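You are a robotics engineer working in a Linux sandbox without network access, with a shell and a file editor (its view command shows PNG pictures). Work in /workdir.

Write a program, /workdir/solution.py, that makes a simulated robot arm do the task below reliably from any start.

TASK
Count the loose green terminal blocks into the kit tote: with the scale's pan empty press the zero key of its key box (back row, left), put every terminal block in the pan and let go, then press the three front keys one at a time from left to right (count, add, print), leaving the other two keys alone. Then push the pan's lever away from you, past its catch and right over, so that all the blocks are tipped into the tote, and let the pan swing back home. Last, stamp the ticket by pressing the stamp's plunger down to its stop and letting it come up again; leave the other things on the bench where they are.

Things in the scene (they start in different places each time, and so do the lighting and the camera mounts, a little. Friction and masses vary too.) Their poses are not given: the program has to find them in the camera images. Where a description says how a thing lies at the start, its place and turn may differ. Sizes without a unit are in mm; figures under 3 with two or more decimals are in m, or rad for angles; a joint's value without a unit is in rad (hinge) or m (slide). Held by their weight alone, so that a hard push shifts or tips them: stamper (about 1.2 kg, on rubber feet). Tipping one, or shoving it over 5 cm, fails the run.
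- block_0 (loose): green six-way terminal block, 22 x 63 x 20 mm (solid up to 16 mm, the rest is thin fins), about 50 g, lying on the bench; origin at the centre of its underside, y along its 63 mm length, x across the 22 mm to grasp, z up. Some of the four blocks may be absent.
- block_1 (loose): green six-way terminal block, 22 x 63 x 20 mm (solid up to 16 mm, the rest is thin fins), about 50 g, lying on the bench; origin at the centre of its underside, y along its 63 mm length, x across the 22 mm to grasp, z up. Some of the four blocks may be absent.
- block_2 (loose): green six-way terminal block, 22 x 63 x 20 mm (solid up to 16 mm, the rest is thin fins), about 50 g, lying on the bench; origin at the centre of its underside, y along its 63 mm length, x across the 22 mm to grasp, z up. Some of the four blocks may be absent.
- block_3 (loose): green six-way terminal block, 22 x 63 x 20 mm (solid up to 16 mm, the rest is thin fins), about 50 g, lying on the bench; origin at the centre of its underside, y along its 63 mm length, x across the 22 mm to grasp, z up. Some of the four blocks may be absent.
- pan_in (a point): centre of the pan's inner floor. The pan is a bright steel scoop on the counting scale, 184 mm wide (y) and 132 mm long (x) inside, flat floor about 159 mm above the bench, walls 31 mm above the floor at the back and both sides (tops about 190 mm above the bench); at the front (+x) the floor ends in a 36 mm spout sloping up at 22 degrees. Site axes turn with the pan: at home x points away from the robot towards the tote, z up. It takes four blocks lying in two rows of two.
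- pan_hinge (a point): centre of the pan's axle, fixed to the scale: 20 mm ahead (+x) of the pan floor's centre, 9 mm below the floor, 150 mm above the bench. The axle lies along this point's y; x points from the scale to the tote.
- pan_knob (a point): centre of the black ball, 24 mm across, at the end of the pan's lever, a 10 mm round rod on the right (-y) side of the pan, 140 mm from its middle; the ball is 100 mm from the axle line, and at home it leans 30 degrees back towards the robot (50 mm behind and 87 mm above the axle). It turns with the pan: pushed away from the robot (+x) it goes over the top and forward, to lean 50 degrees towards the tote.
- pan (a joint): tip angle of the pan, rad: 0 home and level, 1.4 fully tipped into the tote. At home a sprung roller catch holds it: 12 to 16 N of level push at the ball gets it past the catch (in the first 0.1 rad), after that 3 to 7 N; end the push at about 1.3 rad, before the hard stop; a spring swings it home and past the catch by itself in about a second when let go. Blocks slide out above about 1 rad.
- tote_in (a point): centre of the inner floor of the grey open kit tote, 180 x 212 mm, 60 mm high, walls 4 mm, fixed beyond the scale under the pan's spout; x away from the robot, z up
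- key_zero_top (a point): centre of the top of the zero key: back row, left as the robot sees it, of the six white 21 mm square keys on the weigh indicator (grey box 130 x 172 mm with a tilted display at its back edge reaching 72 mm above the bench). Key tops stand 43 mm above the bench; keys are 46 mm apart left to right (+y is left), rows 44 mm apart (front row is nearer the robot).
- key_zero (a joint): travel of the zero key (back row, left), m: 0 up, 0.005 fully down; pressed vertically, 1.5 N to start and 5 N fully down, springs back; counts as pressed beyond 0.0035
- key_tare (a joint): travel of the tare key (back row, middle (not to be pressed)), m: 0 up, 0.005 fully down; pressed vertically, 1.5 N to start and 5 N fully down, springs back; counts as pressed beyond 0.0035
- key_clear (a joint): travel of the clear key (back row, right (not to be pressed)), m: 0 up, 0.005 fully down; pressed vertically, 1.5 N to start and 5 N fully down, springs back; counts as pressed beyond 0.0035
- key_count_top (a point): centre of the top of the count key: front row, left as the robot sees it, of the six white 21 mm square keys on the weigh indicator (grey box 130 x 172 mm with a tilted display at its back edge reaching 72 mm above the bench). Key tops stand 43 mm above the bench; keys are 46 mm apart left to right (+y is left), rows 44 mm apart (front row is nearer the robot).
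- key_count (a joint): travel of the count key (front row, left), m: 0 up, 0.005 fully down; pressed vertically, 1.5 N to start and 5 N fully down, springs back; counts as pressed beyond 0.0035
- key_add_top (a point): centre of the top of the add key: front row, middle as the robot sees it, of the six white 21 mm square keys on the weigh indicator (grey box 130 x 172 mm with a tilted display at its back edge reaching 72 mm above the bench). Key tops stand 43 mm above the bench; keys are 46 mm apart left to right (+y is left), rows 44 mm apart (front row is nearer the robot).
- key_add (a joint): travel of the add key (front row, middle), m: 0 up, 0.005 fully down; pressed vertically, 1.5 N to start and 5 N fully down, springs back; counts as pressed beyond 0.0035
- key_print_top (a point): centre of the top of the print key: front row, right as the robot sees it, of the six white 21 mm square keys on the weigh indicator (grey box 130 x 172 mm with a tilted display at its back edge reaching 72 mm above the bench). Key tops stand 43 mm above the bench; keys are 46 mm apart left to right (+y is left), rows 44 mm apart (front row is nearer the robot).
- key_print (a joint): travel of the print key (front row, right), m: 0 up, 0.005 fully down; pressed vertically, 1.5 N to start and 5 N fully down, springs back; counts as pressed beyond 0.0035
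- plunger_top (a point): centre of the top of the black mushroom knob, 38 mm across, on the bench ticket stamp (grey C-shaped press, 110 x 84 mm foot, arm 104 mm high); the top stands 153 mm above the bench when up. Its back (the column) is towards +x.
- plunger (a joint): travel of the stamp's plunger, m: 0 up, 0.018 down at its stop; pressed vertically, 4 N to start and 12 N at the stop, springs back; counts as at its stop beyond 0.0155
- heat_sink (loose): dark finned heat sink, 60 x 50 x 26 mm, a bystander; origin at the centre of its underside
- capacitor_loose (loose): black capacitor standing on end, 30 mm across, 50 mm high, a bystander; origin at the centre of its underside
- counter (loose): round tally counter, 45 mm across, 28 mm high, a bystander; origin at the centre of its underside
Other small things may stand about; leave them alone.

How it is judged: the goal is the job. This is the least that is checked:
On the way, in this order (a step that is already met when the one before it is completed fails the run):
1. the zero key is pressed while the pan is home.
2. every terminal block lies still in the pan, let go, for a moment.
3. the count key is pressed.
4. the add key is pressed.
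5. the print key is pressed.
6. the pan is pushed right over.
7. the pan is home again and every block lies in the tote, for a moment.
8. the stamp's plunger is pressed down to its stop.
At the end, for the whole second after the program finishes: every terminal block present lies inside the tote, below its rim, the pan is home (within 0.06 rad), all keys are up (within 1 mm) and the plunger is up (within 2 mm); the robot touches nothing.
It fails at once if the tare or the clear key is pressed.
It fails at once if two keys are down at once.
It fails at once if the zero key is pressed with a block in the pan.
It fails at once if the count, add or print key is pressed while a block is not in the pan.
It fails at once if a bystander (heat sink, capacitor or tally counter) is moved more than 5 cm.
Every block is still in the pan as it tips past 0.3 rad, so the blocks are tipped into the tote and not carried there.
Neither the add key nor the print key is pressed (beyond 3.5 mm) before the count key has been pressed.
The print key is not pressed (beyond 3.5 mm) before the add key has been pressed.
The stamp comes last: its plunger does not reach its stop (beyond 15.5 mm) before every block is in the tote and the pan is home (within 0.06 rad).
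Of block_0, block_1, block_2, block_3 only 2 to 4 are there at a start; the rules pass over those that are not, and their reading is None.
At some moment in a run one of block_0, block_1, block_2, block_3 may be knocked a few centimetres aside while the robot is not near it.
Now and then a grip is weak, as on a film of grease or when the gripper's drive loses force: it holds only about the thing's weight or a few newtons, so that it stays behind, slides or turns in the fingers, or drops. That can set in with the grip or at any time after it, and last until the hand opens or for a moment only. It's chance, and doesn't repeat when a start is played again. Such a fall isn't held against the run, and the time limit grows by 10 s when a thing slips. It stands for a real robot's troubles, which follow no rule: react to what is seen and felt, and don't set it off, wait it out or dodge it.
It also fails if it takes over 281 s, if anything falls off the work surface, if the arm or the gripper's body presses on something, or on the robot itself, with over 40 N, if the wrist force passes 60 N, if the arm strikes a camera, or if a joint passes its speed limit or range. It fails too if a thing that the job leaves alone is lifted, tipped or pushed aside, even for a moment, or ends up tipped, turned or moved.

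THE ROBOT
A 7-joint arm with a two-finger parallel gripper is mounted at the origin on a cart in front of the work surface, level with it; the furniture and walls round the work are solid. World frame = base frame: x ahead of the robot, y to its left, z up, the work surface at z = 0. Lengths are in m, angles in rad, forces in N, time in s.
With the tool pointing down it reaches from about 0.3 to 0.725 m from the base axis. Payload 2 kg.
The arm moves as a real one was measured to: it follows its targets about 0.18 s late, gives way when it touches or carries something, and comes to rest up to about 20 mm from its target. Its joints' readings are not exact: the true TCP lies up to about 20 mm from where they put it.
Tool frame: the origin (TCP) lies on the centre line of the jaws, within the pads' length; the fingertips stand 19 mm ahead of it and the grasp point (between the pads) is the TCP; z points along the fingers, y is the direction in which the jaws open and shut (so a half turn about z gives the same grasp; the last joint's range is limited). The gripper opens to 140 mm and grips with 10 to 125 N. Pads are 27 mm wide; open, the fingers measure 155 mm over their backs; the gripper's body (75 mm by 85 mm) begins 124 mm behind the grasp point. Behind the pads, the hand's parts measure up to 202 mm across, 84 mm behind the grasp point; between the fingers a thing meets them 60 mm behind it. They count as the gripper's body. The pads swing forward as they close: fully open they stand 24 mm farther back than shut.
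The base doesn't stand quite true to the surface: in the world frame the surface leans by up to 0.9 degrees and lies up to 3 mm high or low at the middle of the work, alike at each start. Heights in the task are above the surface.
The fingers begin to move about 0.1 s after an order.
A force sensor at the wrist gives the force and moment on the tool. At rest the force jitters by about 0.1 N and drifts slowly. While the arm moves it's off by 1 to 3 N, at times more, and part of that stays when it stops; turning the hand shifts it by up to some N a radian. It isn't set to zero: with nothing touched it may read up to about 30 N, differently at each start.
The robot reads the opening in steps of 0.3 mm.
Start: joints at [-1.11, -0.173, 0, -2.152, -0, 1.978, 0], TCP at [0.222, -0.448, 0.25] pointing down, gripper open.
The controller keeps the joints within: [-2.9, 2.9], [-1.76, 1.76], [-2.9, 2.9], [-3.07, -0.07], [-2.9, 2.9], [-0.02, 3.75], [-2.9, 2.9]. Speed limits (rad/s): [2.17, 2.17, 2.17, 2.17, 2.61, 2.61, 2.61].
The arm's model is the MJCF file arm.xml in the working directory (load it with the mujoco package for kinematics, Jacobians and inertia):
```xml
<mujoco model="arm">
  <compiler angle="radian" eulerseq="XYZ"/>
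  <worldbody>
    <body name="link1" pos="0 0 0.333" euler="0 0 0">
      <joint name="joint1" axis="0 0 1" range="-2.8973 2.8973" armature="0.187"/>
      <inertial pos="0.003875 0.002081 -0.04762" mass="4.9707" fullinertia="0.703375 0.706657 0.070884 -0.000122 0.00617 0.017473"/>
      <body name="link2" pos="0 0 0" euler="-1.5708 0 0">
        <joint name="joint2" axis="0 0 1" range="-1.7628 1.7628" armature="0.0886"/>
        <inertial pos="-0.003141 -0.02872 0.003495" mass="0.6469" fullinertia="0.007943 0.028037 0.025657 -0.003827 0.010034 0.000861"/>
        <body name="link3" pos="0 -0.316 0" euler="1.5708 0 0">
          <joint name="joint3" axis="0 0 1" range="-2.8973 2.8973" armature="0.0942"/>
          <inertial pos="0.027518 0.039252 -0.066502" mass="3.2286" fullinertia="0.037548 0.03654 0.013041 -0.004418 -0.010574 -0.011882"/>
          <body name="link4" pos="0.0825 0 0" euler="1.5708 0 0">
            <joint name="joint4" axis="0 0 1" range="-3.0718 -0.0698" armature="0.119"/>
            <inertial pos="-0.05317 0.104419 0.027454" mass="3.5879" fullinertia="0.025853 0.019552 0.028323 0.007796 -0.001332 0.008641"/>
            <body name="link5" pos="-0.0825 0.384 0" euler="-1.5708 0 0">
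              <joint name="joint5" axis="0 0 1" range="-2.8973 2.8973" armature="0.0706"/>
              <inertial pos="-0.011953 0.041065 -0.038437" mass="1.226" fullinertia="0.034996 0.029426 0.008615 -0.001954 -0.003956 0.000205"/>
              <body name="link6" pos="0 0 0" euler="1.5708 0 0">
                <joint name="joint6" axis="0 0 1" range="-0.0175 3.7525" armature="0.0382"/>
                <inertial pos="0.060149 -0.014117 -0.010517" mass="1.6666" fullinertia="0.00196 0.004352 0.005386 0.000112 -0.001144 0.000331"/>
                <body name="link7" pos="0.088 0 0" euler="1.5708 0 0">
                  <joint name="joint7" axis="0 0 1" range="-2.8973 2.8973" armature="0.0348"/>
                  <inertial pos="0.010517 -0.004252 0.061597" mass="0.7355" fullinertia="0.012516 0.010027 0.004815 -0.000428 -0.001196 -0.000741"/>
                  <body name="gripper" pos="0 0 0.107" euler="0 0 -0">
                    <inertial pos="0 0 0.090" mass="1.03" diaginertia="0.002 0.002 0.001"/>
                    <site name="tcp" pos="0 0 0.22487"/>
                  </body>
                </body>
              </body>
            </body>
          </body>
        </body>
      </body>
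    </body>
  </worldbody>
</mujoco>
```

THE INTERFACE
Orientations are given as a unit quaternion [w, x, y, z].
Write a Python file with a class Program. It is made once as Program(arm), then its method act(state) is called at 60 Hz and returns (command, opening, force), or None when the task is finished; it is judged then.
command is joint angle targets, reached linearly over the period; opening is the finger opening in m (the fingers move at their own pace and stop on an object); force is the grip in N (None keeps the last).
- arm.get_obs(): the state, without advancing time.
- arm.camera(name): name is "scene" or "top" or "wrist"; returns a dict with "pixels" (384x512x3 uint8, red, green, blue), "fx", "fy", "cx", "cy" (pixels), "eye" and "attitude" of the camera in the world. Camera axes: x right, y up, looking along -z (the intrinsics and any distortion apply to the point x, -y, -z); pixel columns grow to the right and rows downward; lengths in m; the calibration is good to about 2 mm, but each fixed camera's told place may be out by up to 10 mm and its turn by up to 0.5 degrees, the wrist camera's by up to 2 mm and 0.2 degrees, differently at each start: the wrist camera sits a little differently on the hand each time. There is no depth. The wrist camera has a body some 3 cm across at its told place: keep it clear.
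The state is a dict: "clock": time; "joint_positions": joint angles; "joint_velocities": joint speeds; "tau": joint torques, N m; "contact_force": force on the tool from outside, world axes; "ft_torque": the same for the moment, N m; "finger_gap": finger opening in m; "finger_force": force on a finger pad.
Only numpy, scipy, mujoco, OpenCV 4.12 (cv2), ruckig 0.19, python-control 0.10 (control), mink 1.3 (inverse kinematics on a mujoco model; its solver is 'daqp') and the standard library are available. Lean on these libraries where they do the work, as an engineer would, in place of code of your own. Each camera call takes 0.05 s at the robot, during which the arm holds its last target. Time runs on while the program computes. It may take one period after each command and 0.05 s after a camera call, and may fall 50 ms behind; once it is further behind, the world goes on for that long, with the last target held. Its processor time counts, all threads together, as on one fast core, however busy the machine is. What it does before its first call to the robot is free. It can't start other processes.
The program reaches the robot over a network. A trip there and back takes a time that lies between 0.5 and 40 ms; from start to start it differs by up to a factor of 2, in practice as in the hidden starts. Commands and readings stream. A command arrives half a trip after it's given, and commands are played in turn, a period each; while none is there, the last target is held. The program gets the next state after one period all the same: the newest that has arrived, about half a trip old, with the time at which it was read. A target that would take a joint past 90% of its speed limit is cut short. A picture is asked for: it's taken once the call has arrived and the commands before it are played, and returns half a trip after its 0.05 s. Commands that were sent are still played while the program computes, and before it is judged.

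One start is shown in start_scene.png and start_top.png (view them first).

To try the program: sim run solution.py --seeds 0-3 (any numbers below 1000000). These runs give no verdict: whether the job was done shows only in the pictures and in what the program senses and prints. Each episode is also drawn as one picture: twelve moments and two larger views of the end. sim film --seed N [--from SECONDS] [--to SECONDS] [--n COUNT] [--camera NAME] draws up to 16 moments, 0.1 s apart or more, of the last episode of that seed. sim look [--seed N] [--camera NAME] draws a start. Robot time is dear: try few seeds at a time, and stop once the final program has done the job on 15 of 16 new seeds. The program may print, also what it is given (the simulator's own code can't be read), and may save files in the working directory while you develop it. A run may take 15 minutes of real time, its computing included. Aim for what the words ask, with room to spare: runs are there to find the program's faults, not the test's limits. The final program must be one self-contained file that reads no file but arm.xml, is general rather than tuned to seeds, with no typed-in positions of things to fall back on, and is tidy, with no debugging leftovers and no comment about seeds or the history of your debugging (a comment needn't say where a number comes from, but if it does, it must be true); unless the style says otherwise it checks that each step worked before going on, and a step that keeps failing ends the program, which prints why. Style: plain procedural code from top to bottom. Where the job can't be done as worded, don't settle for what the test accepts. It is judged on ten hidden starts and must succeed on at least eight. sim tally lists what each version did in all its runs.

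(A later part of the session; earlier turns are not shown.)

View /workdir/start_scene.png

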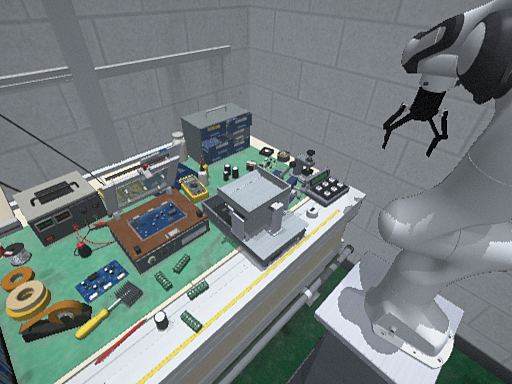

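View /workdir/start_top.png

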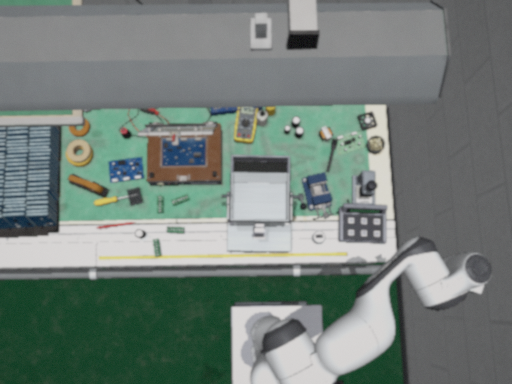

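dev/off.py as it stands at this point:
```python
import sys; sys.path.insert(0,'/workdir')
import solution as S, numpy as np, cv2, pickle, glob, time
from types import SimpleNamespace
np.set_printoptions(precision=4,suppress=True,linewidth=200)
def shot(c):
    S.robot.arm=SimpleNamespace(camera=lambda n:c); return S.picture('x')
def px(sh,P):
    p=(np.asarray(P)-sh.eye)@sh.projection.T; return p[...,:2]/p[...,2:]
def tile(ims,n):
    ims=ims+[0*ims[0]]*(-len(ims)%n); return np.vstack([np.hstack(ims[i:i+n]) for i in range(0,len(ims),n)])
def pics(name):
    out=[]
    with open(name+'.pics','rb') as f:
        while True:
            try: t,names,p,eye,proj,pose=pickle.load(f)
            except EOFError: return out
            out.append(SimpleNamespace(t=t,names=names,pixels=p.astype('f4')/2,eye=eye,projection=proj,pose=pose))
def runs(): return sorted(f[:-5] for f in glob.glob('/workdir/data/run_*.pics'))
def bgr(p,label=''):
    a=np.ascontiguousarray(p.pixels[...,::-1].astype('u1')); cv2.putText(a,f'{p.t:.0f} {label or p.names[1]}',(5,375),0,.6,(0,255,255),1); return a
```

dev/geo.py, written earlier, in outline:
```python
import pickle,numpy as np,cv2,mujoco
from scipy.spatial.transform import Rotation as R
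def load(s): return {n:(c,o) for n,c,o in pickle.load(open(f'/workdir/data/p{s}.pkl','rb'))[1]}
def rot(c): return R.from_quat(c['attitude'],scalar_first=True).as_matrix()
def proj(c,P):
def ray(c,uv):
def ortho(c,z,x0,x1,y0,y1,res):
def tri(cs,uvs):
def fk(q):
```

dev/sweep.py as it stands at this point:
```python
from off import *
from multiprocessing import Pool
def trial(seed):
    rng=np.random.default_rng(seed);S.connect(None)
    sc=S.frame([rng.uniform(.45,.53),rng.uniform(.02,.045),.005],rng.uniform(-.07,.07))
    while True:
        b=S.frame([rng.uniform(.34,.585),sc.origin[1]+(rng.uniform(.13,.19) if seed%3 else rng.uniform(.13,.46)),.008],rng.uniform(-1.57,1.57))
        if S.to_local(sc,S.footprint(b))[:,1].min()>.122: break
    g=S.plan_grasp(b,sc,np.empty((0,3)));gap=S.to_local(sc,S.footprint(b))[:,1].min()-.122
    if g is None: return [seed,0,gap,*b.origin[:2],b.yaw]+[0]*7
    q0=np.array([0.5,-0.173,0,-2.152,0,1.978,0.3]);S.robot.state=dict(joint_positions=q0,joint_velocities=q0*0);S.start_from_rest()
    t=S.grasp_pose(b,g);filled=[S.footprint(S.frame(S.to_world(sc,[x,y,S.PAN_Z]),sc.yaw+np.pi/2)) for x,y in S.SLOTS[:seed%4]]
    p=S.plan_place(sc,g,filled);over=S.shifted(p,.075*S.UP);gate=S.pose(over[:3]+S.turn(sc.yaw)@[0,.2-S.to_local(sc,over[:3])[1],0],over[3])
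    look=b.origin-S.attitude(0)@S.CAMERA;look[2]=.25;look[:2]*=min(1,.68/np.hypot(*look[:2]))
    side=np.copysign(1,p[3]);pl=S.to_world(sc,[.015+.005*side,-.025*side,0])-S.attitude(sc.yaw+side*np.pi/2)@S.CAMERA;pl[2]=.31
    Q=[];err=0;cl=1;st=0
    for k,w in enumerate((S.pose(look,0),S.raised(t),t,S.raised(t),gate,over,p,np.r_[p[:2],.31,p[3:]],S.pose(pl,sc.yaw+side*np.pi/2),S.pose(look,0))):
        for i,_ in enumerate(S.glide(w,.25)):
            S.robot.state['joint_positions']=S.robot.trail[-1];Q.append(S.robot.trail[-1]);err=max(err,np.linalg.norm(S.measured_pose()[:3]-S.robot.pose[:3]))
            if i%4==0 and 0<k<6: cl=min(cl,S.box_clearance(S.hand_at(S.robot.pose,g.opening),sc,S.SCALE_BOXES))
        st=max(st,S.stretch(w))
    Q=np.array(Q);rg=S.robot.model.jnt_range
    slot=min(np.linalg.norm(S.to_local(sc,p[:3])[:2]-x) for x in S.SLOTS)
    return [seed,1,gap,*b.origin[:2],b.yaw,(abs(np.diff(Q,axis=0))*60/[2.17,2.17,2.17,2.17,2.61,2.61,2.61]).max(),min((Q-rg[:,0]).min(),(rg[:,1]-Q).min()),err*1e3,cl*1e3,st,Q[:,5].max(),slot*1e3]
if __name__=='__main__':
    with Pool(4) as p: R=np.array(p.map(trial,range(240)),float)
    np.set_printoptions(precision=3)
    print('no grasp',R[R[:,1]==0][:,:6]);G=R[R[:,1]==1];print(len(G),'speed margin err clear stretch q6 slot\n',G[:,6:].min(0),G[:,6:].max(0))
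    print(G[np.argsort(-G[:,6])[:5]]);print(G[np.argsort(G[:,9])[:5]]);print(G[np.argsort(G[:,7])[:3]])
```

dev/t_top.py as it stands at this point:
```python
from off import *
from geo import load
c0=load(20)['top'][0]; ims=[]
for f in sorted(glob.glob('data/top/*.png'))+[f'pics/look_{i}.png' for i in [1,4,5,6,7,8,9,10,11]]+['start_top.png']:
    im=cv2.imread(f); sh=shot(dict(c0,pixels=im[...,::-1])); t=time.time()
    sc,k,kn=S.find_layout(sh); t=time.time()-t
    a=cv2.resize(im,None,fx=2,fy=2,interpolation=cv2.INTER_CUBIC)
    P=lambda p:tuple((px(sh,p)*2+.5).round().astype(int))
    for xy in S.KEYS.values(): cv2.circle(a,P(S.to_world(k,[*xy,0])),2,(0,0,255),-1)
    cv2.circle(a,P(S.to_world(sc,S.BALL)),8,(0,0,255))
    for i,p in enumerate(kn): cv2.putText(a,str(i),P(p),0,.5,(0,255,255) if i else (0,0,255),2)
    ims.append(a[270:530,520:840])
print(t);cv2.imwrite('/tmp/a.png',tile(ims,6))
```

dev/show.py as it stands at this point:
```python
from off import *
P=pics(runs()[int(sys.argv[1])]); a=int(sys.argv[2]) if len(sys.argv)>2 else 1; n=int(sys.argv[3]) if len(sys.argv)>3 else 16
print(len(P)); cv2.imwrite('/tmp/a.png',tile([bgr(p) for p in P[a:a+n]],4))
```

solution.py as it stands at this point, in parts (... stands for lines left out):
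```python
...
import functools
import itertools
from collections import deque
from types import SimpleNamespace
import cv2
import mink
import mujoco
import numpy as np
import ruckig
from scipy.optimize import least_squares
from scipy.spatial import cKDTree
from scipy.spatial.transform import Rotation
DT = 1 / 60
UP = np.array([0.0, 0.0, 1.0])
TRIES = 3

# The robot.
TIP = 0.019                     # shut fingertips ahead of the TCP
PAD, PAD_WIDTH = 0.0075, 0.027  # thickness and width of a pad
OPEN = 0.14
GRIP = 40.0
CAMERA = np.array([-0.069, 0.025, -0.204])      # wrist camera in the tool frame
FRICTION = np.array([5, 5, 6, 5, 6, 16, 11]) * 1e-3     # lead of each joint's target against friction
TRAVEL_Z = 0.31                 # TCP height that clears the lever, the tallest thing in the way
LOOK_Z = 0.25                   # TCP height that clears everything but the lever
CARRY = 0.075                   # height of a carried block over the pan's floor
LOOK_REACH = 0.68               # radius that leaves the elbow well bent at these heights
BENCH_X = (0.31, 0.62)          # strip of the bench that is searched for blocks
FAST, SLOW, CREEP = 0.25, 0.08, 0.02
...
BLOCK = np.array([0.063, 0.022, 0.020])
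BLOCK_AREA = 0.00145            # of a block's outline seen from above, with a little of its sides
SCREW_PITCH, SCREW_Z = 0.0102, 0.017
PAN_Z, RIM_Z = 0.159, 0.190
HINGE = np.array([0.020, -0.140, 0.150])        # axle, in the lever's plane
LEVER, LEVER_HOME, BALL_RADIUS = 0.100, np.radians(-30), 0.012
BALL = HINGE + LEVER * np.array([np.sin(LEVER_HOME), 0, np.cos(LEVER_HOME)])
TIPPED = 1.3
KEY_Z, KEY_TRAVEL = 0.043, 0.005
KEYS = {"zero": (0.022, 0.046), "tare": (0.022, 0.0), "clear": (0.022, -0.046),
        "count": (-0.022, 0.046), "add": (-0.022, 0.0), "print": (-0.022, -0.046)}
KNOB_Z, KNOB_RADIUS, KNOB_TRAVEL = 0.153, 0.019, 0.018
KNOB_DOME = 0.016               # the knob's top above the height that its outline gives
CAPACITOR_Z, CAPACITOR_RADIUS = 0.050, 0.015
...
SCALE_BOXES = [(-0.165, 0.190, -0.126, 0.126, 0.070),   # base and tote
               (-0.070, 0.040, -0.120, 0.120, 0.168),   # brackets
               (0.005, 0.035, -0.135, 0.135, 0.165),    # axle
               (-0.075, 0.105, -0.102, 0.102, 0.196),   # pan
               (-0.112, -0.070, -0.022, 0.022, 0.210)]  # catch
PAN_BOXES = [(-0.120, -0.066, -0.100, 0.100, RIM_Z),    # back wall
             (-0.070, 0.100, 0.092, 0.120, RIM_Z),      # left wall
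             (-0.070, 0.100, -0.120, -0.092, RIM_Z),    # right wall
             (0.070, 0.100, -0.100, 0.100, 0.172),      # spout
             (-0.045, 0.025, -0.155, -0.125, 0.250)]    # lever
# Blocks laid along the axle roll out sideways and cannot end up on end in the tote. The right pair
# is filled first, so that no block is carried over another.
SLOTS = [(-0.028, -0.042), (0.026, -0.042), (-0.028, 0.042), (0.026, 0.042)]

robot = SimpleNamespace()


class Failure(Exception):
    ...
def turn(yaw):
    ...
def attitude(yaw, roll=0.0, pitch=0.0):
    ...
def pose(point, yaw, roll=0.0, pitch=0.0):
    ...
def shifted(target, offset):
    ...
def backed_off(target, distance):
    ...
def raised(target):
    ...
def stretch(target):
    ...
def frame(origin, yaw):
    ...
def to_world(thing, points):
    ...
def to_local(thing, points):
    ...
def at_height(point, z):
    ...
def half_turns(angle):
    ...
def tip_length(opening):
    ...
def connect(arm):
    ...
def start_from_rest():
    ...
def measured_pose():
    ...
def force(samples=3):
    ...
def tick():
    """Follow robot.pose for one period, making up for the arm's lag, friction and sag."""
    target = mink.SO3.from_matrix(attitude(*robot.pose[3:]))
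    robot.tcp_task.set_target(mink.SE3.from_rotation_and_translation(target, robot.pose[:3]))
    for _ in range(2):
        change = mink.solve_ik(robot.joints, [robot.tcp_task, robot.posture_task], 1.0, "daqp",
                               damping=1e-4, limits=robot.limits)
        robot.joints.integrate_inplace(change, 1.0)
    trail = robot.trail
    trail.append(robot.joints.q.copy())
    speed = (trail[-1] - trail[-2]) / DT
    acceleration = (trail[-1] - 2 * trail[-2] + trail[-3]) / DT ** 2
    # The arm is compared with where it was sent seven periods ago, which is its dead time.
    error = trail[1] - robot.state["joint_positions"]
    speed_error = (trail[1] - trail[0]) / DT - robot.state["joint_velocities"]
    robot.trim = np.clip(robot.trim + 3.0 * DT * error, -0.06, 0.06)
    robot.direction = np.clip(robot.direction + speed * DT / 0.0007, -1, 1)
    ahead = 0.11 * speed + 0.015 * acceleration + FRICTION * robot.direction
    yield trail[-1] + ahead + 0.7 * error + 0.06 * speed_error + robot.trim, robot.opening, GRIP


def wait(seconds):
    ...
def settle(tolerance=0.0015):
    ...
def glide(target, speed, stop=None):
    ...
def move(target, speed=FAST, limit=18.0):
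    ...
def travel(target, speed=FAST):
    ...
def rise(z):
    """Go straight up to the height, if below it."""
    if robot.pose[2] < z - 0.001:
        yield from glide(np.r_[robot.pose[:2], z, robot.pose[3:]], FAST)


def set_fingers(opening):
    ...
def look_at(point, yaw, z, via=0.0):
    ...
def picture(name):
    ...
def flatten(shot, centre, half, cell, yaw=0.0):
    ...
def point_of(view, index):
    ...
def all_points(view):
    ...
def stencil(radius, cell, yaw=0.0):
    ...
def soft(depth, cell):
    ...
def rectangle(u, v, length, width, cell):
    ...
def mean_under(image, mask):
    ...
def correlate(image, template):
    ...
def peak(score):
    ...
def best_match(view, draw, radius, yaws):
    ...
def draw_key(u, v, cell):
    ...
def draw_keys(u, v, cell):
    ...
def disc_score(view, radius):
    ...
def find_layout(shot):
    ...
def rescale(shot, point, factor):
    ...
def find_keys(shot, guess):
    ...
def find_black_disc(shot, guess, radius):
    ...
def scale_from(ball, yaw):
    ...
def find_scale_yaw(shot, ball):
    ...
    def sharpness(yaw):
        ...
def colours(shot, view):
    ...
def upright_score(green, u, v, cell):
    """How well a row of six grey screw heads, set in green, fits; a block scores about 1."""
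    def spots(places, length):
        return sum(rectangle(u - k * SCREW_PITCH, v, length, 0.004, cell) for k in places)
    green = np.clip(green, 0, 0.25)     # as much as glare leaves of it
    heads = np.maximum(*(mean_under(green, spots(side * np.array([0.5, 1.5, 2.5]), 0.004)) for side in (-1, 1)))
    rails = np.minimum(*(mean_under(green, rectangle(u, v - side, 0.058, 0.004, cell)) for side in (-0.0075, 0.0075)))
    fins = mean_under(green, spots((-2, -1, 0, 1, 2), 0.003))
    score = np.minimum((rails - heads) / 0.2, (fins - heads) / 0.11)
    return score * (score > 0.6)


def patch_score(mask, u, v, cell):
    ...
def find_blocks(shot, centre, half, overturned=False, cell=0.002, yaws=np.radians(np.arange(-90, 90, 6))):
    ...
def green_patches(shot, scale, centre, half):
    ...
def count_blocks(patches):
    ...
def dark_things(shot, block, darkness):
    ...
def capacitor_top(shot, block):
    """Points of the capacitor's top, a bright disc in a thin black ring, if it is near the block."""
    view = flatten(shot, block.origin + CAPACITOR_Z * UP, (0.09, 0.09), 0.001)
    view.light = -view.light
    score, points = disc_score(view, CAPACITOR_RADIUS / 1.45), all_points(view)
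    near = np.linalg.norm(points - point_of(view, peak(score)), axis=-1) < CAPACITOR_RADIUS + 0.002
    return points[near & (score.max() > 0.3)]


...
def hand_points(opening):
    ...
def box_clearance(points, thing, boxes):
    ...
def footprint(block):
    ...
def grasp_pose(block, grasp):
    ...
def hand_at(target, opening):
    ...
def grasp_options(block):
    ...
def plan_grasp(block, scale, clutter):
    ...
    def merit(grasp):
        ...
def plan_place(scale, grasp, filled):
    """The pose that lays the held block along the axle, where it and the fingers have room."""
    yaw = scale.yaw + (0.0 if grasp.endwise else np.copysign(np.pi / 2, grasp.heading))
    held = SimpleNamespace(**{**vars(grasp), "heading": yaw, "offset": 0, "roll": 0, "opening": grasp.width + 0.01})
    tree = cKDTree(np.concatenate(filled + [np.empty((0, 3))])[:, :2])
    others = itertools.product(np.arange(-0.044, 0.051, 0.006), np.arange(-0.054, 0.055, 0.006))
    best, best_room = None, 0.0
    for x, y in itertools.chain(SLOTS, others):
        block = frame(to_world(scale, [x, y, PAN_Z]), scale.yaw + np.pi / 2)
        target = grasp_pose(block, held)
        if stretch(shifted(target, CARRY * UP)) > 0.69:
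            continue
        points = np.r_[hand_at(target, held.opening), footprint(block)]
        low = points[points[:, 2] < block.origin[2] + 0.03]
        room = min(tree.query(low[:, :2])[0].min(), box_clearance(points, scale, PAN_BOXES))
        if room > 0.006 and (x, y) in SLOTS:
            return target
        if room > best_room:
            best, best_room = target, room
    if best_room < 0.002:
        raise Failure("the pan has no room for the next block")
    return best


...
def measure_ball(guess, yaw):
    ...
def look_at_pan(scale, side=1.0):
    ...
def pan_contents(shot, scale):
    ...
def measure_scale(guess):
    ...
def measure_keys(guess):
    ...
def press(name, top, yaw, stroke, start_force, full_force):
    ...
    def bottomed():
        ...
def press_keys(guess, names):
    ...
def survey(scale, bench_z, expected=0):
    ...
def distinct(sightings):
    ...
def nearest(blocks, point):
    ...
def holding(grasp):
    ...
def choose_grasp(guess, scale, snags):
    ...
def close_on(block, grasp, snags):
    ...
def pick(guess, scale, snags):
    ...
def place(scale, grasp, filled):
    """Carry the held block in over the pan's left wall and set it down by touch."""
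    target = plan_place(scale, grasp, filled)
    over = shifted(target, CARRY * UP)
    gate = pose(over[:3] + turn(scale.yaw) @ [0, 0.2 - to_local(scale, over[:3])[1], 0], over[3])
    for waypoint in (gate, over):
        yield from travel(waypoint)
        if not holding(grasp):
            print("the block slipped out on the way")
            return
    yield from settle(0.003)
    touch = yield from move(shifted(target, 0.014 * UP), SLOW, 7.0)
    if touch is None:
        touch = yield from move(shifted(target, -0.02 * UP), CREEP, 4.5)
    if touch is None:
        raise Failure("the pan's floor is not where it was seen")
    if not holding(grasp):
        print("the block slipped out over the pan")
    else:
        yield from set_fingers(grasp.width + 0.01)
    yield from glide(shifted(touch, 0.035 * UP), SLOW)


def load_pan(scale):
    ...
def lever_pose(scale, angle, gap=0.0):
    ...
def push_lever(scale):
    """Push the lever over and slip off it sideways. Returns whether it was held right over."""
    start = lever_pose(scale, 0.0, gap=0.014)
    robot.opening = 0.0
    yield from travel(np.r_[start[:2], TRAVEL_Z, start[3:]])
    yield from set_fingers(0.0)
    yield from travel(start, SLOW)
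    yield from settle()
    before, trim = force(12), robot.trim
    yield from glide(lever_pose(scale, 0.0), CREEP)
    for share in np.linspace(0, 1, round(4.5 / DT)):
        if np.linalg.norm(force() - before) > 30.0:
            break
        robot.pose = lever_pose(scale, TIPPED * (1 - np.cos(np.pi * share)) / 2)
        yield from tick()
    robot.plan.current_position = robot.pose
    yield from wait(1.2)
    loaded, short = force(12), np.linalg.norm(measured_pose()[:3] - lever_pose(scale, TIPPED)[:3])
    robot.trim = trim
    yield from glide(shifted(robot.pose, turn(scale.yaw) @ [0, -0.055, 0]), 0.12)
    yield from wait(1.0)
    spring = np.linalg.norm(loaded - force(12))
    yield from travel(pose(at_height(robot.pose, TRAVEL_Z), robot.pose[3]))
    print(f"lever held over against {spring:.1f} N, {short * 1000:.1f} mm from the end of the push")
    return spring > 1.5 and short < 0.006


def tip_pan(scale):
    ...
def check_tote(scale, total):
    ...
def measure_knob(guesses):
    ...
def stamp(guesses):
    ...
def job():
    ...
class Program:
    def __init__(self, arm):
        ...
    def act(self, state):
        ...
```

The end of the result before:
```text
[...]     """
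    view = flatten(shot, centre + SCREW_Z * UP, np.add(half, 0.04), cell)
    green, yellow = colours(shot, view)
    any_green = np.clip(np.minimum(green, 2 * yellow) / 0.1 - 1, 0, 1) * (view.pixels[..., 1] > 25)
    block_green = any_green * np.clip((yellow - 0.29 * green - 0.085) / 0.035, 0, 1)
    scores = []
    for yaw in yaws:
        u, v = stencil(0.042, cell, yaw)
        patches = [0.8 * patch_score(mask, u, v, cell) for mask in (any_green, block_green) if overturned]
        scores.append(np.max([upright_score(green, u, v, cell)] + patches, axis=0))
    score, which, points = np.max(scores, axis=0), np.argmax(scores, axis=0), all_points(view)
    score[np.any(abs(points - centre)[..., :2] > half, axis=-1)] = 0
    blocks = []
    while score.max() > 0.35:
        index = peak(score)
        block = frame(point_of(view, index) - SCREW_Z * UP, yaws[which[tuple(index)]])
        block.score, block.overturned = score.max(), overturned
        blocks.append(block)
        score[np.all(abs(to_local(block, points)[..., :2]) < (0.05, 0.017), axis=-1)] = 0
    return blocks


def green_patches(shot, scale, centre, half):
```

```bash
cd /workdir && python - <<'E'
s=open('solution.py').read()
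def rep(a,b):
    global s
    assert s.count(a)==1,(a,s.count(a)); s=s.replace(a,b)
rep("    yield from travel(pose(at_height(robot.pose, TRAVEL_Z), robot.pose[3]))\n","")
rep('''    """Go straight up to the height, if below it."""''','''    """Go straight up to the height, if below it, and bring the hand upright on the way."""''')
rep("glide(np.r_[robot.pose[:2], z, robot.pose[3:]], FAST)","glide(pose(at_height(robot.pose, z), robot.pose[3]), FAST)")
rep("""    near = np.linalg.norm(points - point_of(view, peak(score))""","""    score[np.all(abs(to_local(block, points)[..., :2]) < BLOCK[:2] / 2 + 0.009, axis=-1)] = 0
    near = np.linalg.norm(points - point_of(view, peak(score))""")
rep("""# Blocks laid along the axle roll out sideways and cannot end up on end in the tote. The right pair
# is filled first, so that no block is carried over another.""","""# Blocks are laid along the axle so that they leave the pan sideways and land flat, not on end. The
# right pair is filled first, so that no block is carried over another.""")
rep("seven periods ago, which is its dead time","seven periods ago, to allow for its delay")
rep("""    rails = np.minimum(*(mean_under(green, rectangle(u, v - side, 0.058, 0.004, cell)) for side in (-0.0075, 0.0075)))
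""","""    rails = np.minimum(*(mean_under(green, rectangle(u, v - y, 0.058, 0.004, cell)) for y in (-0.0075, 0.0075)))
""")
rep("""    yaw = scale.yaw + (0.0 if grasp.endwise else np.copysign(np.pi / 2, grasp.heading))
    held = SimpleNamespace(**{**vars(grasp), "heading": yaw, "offset": 0, "roll": 0, "opening": grasp.width + 0.01})
""","""    # Closing the fingers has centred the block between them and turned it flat against the pads.
    held = SimpleNamespace(**vars(grasp))
    held.offset, held.roll, held.opening = 0.0, 0.0, grasp.width + RELEASE
    held.heading = scale.yaw + (0.0 if grasp.endwise else np.copysign(np.pi / 2, grasp.heading))
""")
rep("set_fingers(grasp.width + 0.01)","set_fingers(grasp.width + RELEASE)")
rep("OPEN = 0.14\n","OPEN = 0.14\nRELEASE = 0.01                  # how much wider than a block the fingers open to let it go\n")
open('solution.py','w').write(s)
E
sed -i 's/np.r_\[p\[:2\],.31,p\[3:\]\]/S.pose(np.r_[p[:2],.31],p[3])/' dev/sweep.py; python dev/sweep.py | head -4; time sim run solution.py --seeds 100-103
```

```text
no grasp []
240 speed margin err clear stretch q6 slot
 [0.375 0.302 0.    2.492 0.482 2.009 0.   ] [ 0.817  0.92   0.048 38.849  0.682  2.658 49.289]
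[[ 94.      1.      0.001   0.351   0.189  -0.747   0.817   0.302   0.048   9.196   0.519   2.623  22.114]
seed 100: ran (114.35 s, 2.24 s of it while the program computed)
  peaks (forces smoothed over 0.04 s; joint_speed as a share of its limit): {'wrist_N': 22.0, 'joint_speed': 0.53}
  printed:
    zero key pressed 4.8 mm with 10 N
    2 blocks on the bench
    2 blocks in the pan and none left on the bench
    count key pressed 5.0 mm with 9 N
    add key pressed 4.5 mm with 10 N
    print key pressed 4.8 mm with 10 N
    lever held over against 5.0 N, 0.8 mm from the end of the push
    pan home and empty at 102.9 s; about 2 blocks in sight in the tote
    stamp pressed 18.5 mm with 19 N
    done: 2 blocks counted, tipped into the tote and stamped
seed 101: ran (115.21 s, 2.2 s of it while the program computed)
  peaks (forces smoothed over 0.04 s; joint_speed as a share of its limit): {'wrist_N': 21.65, 'joint_speed': 0.58}
  printed:
    zero key pressed 5.2 mm with 10 N
    2 blocks on the bench
    2 blocks in the pan and none left on the bench
    count key pressed 5.0 mm with 10 N
    add key pressed 5.0 mm with 10 N
    print key pressed 4.8 mm with 10 N
    lever held over against 5.0 N, 1.1 mm from the end of the push
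    pan home and empty at 103.7 s; about 2 blocks in sight in the tote
    stamp pressed 18.5 mm with 19 N
    done: 2 blocks counted, tipped into the tote and stamped
seed 102: ran (133.83 s, 2.4 s of it while the program computed)
  peaks (forces smoothed over 0.04 s; joint_speed as a share of its limit): {'wrist_N': 21.47, 'joint_speed': 0.58}
  printed:
    zero key pressed 4.8 mm with 11 N
    3 blocks on the bench
    3 blocks in the pan and none left on the bench
    count key pressed 4.9 mm with 11 N
    add key pressed 5.0 mm with 11 N
    print key pressed 5.0 mm with 10 N
    lever held over against 4.7 N, 0.8 mm from the end of the push
    pan home and empty at 122.0 s; about 3 blocks in sight in the tote
    stamp pressed 18.5 mm with 19 N
    done: 3 blocks counted, tipped into the tote and stamped
seed 103: ran (117.07 s, 2.27 s of it while the program computed)
  peaks (forces smoothed over 0.04 s; joint_speed as a share of its limit): {'wrist_N': 21.4, 'joint_speed': 0.53}
  printed:
    zero key pressed 4.9 mm with 10 N
    2 blocks on the bench
    2 blocks in the pan and none left on the bench
    count key pressed 5.0 mm with 11 N
    add key pressed 4.7 mm with 10 N
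    print key pressed 4.5 mm with 10 N
    lever held over against 4.6 N, 0.5 mm from the end of the push
    pan home and empty at 104.6 s; about 2 blocks in sight in the tote
    stamp pressed 18.6 mm with 18 N
    done: 2 blocks counted, tipped into the tote and stamped
seed 100 drawn, picture: /workdir/pics/film_14_100.png
seed 101 drawn, picture: /workdir/pics/film_14_101.png
seed 102 drawn, picture: /workdir/pics/film_14_102.png
seed 103 drawn, picture: /workdir/pics/film_14_103.png
4 run

real	4m0.311s
user	0m0.032s
sys	0m0.010s
```

```bash
cd /workdir && cat > dev/verify.py <<'E'
import sys,re,subprocess,cv2,numpy as np
txt=open(sys.argv[1]).read();rows=[]
def run(*a): return cv2.imread(subprocess.run(['sim',*map(str,a)],capture_output=True,text=True).stdout.split()[-1])
for seed,body in re.findall(r'seed (\d+): (.*?)(?=\nseed |\Z)',txt,re.S):
    film=cv2.imread(re.search(rf'seed {seed} drawn, picture: (\S+)',txt).group(1))
    start=run('look','--seed',seed,'--camera','top')
    m=re.search(r'empty at ([\d.]+)',body);t=float(m.group(1)) if m else 1
    tote=run('film','--seed',seed,'--from',t-.1,'--to',t+.1,'--n',2,'--camera','wrist');tote=tote[:int(tote.shape[1]*.75/ (2 if tote.shape[1]/tote.shape[0]<3 else 4)),:tote.shape[1]//(2 if tote.shape[1]/tote.shape[0]<3 else 4)]
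    end=cv2.resize(film[675:,600:],(512,384),interpolation=cv2.INTER_AREA)
    c=lambda a:cv2.resize(a[120:290,90:420],(660,340),interpolation=cv2.INTER_CUBIC)
    r=np.hstack([c(start),cv2.resize(tote,(453,340)),c(end)]);cv2.putText(r,seed,(5,25),0,.9,(0,0,255),2);rows.append(r)
cv2.imwrite('/tmp/v.png',np.vstack(rows))
E
cat > /tmp/r1.txt <<'E'
seed 100: empty at 102.9
seed 101: empty at 103.7
seed 102: empty at 122.0
seed 103: empty at 104.6
seed 100 drawn, picture: /workdir/pics/film_14_100.png
seed 101 drawn, picture: /workdir/pics/film_14_101.png
seed 102 drawn, picture: /workdir/pics/film_14_102.png
seed 103 drawn, picture: /workdir/pics/film_14_103.png
E
python dev/verify.py /tmp/r1.txt; sim tally | tail -5
```

View /tmp/v.png

```text
version 5, dev/rec.py: 1 runs, on seeds 20; peak wrist force 22 N, highest fall 86 mm, largest shift of a thing to be left alone 0 mm
version 6, dev/rec_a.py: 1 runs, on seeds 9; peak wrist force 21 N, highest fall 182 mm, largest shift of a thing to be left alone 21 mm
version 7, dev/rec_b.py: 1 runs, on seeds 27; peak wrist force 21 N, highest fall 114 mm, largest shift of a thing to be left alone 0 mm
version 8, dev/rec_a.py: 1 runs, on seeds 9; peak wrist force 15 N, highest fall 196 mm, largest shift of a thing to be left alone 1 mm
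version 9, solution.py as it stands: 4 runs, on seeds 100-103; peak wrist force 22 N, highest fall 88 mm, largest shift of a thing to be left alone 0 mm
```

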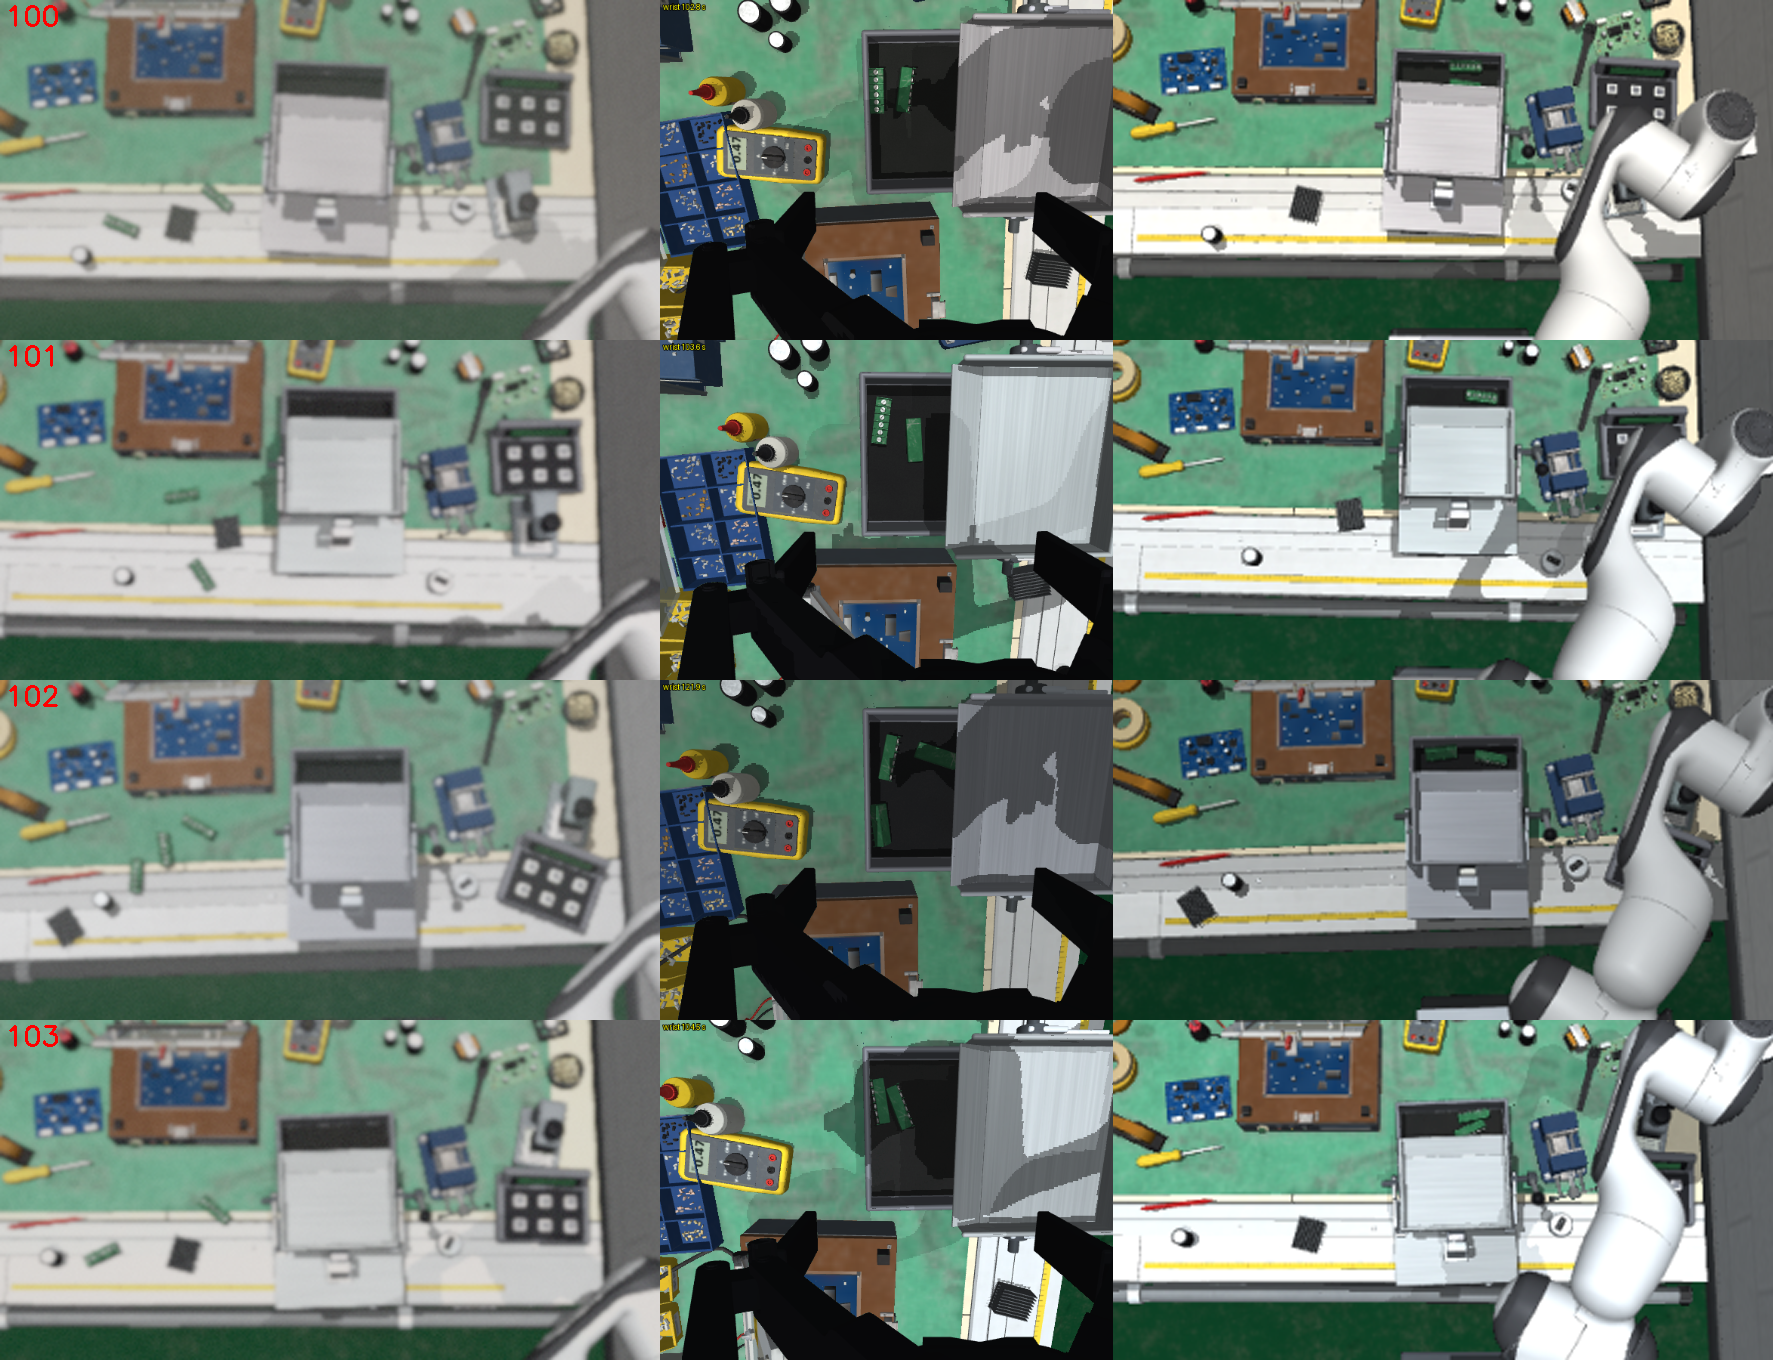

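```bash
cd /workdir && mkdir -p data/top2 && for s in $(seq 200 247); do f=$(sim look --seed $s --camera top | awk '{print $2}'); mv $f data/top2/$s.png; done; cat > dev/t_top2.py <<'E'
from off import *
from geo import load
c0=load(20)['top'][0]; ims=[];K=[];SC=[];R=[]
bm=S.best_match;pk=S.peak;log=[]
def peak(s): log.append(float(s.max()));return pk(s)
S.peak=peak
for f in sorted(glob.glob('data/top2/*.png'))+sorted(glob.glob('data/top/*.png')):
    im=cv2.imread(f); sh=shot(dict(c0,pixels=im[...,::-1]));log.clear()
    sc,k,kn=S.find_layout(sh);K.append(log[0]);SC.append(log[1]);R.append([*sc.origin[:2],*k.origin[:2],k.yaw,np.hypot(*kn[0][:2])])
    a=cv2.resize(im,None,fx=1.5,fy=1.5,interpolation=cv2.INTER_CUBIC)
    P=lambda p:tuple((px(sh,p)*1.5+.25).round().astype(int))
    for xy in S.KEYS.values(): cv2.circle(a,P(S.to_world(k,[*xy,0])),1,(0,0,255),-1)
    cv2.circle(a,P(S.to_world(sc,S.BALL)),6,(0,0,255))
    for i,p in enumerate(kn): cv2.putText(a,str(i),P(p),0,.45,(0,255,255) if i else (0,0,255),2)
    ims.append(a[200:400,390:630])
print(np.sort(K)[:5],np.sort(SC)[:5],np.min(R,0),np.max(R,0));cv2.imwrite('/tmp/a.png',tile(ims[:48],8))
E
python dev/t_top2.py
```

View /tmp/a.png

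```text
[0.6132 0.6234 0.6343 0.6417 0.6667] [0.6927 0.78   0.8314 0.8331 0.8347] [ 0.416  -0.016   0.344  -0.384  -0.4887  0.4413] [ 0.544   0.048   0.624  -0.31    0.2793  0.7515]
```

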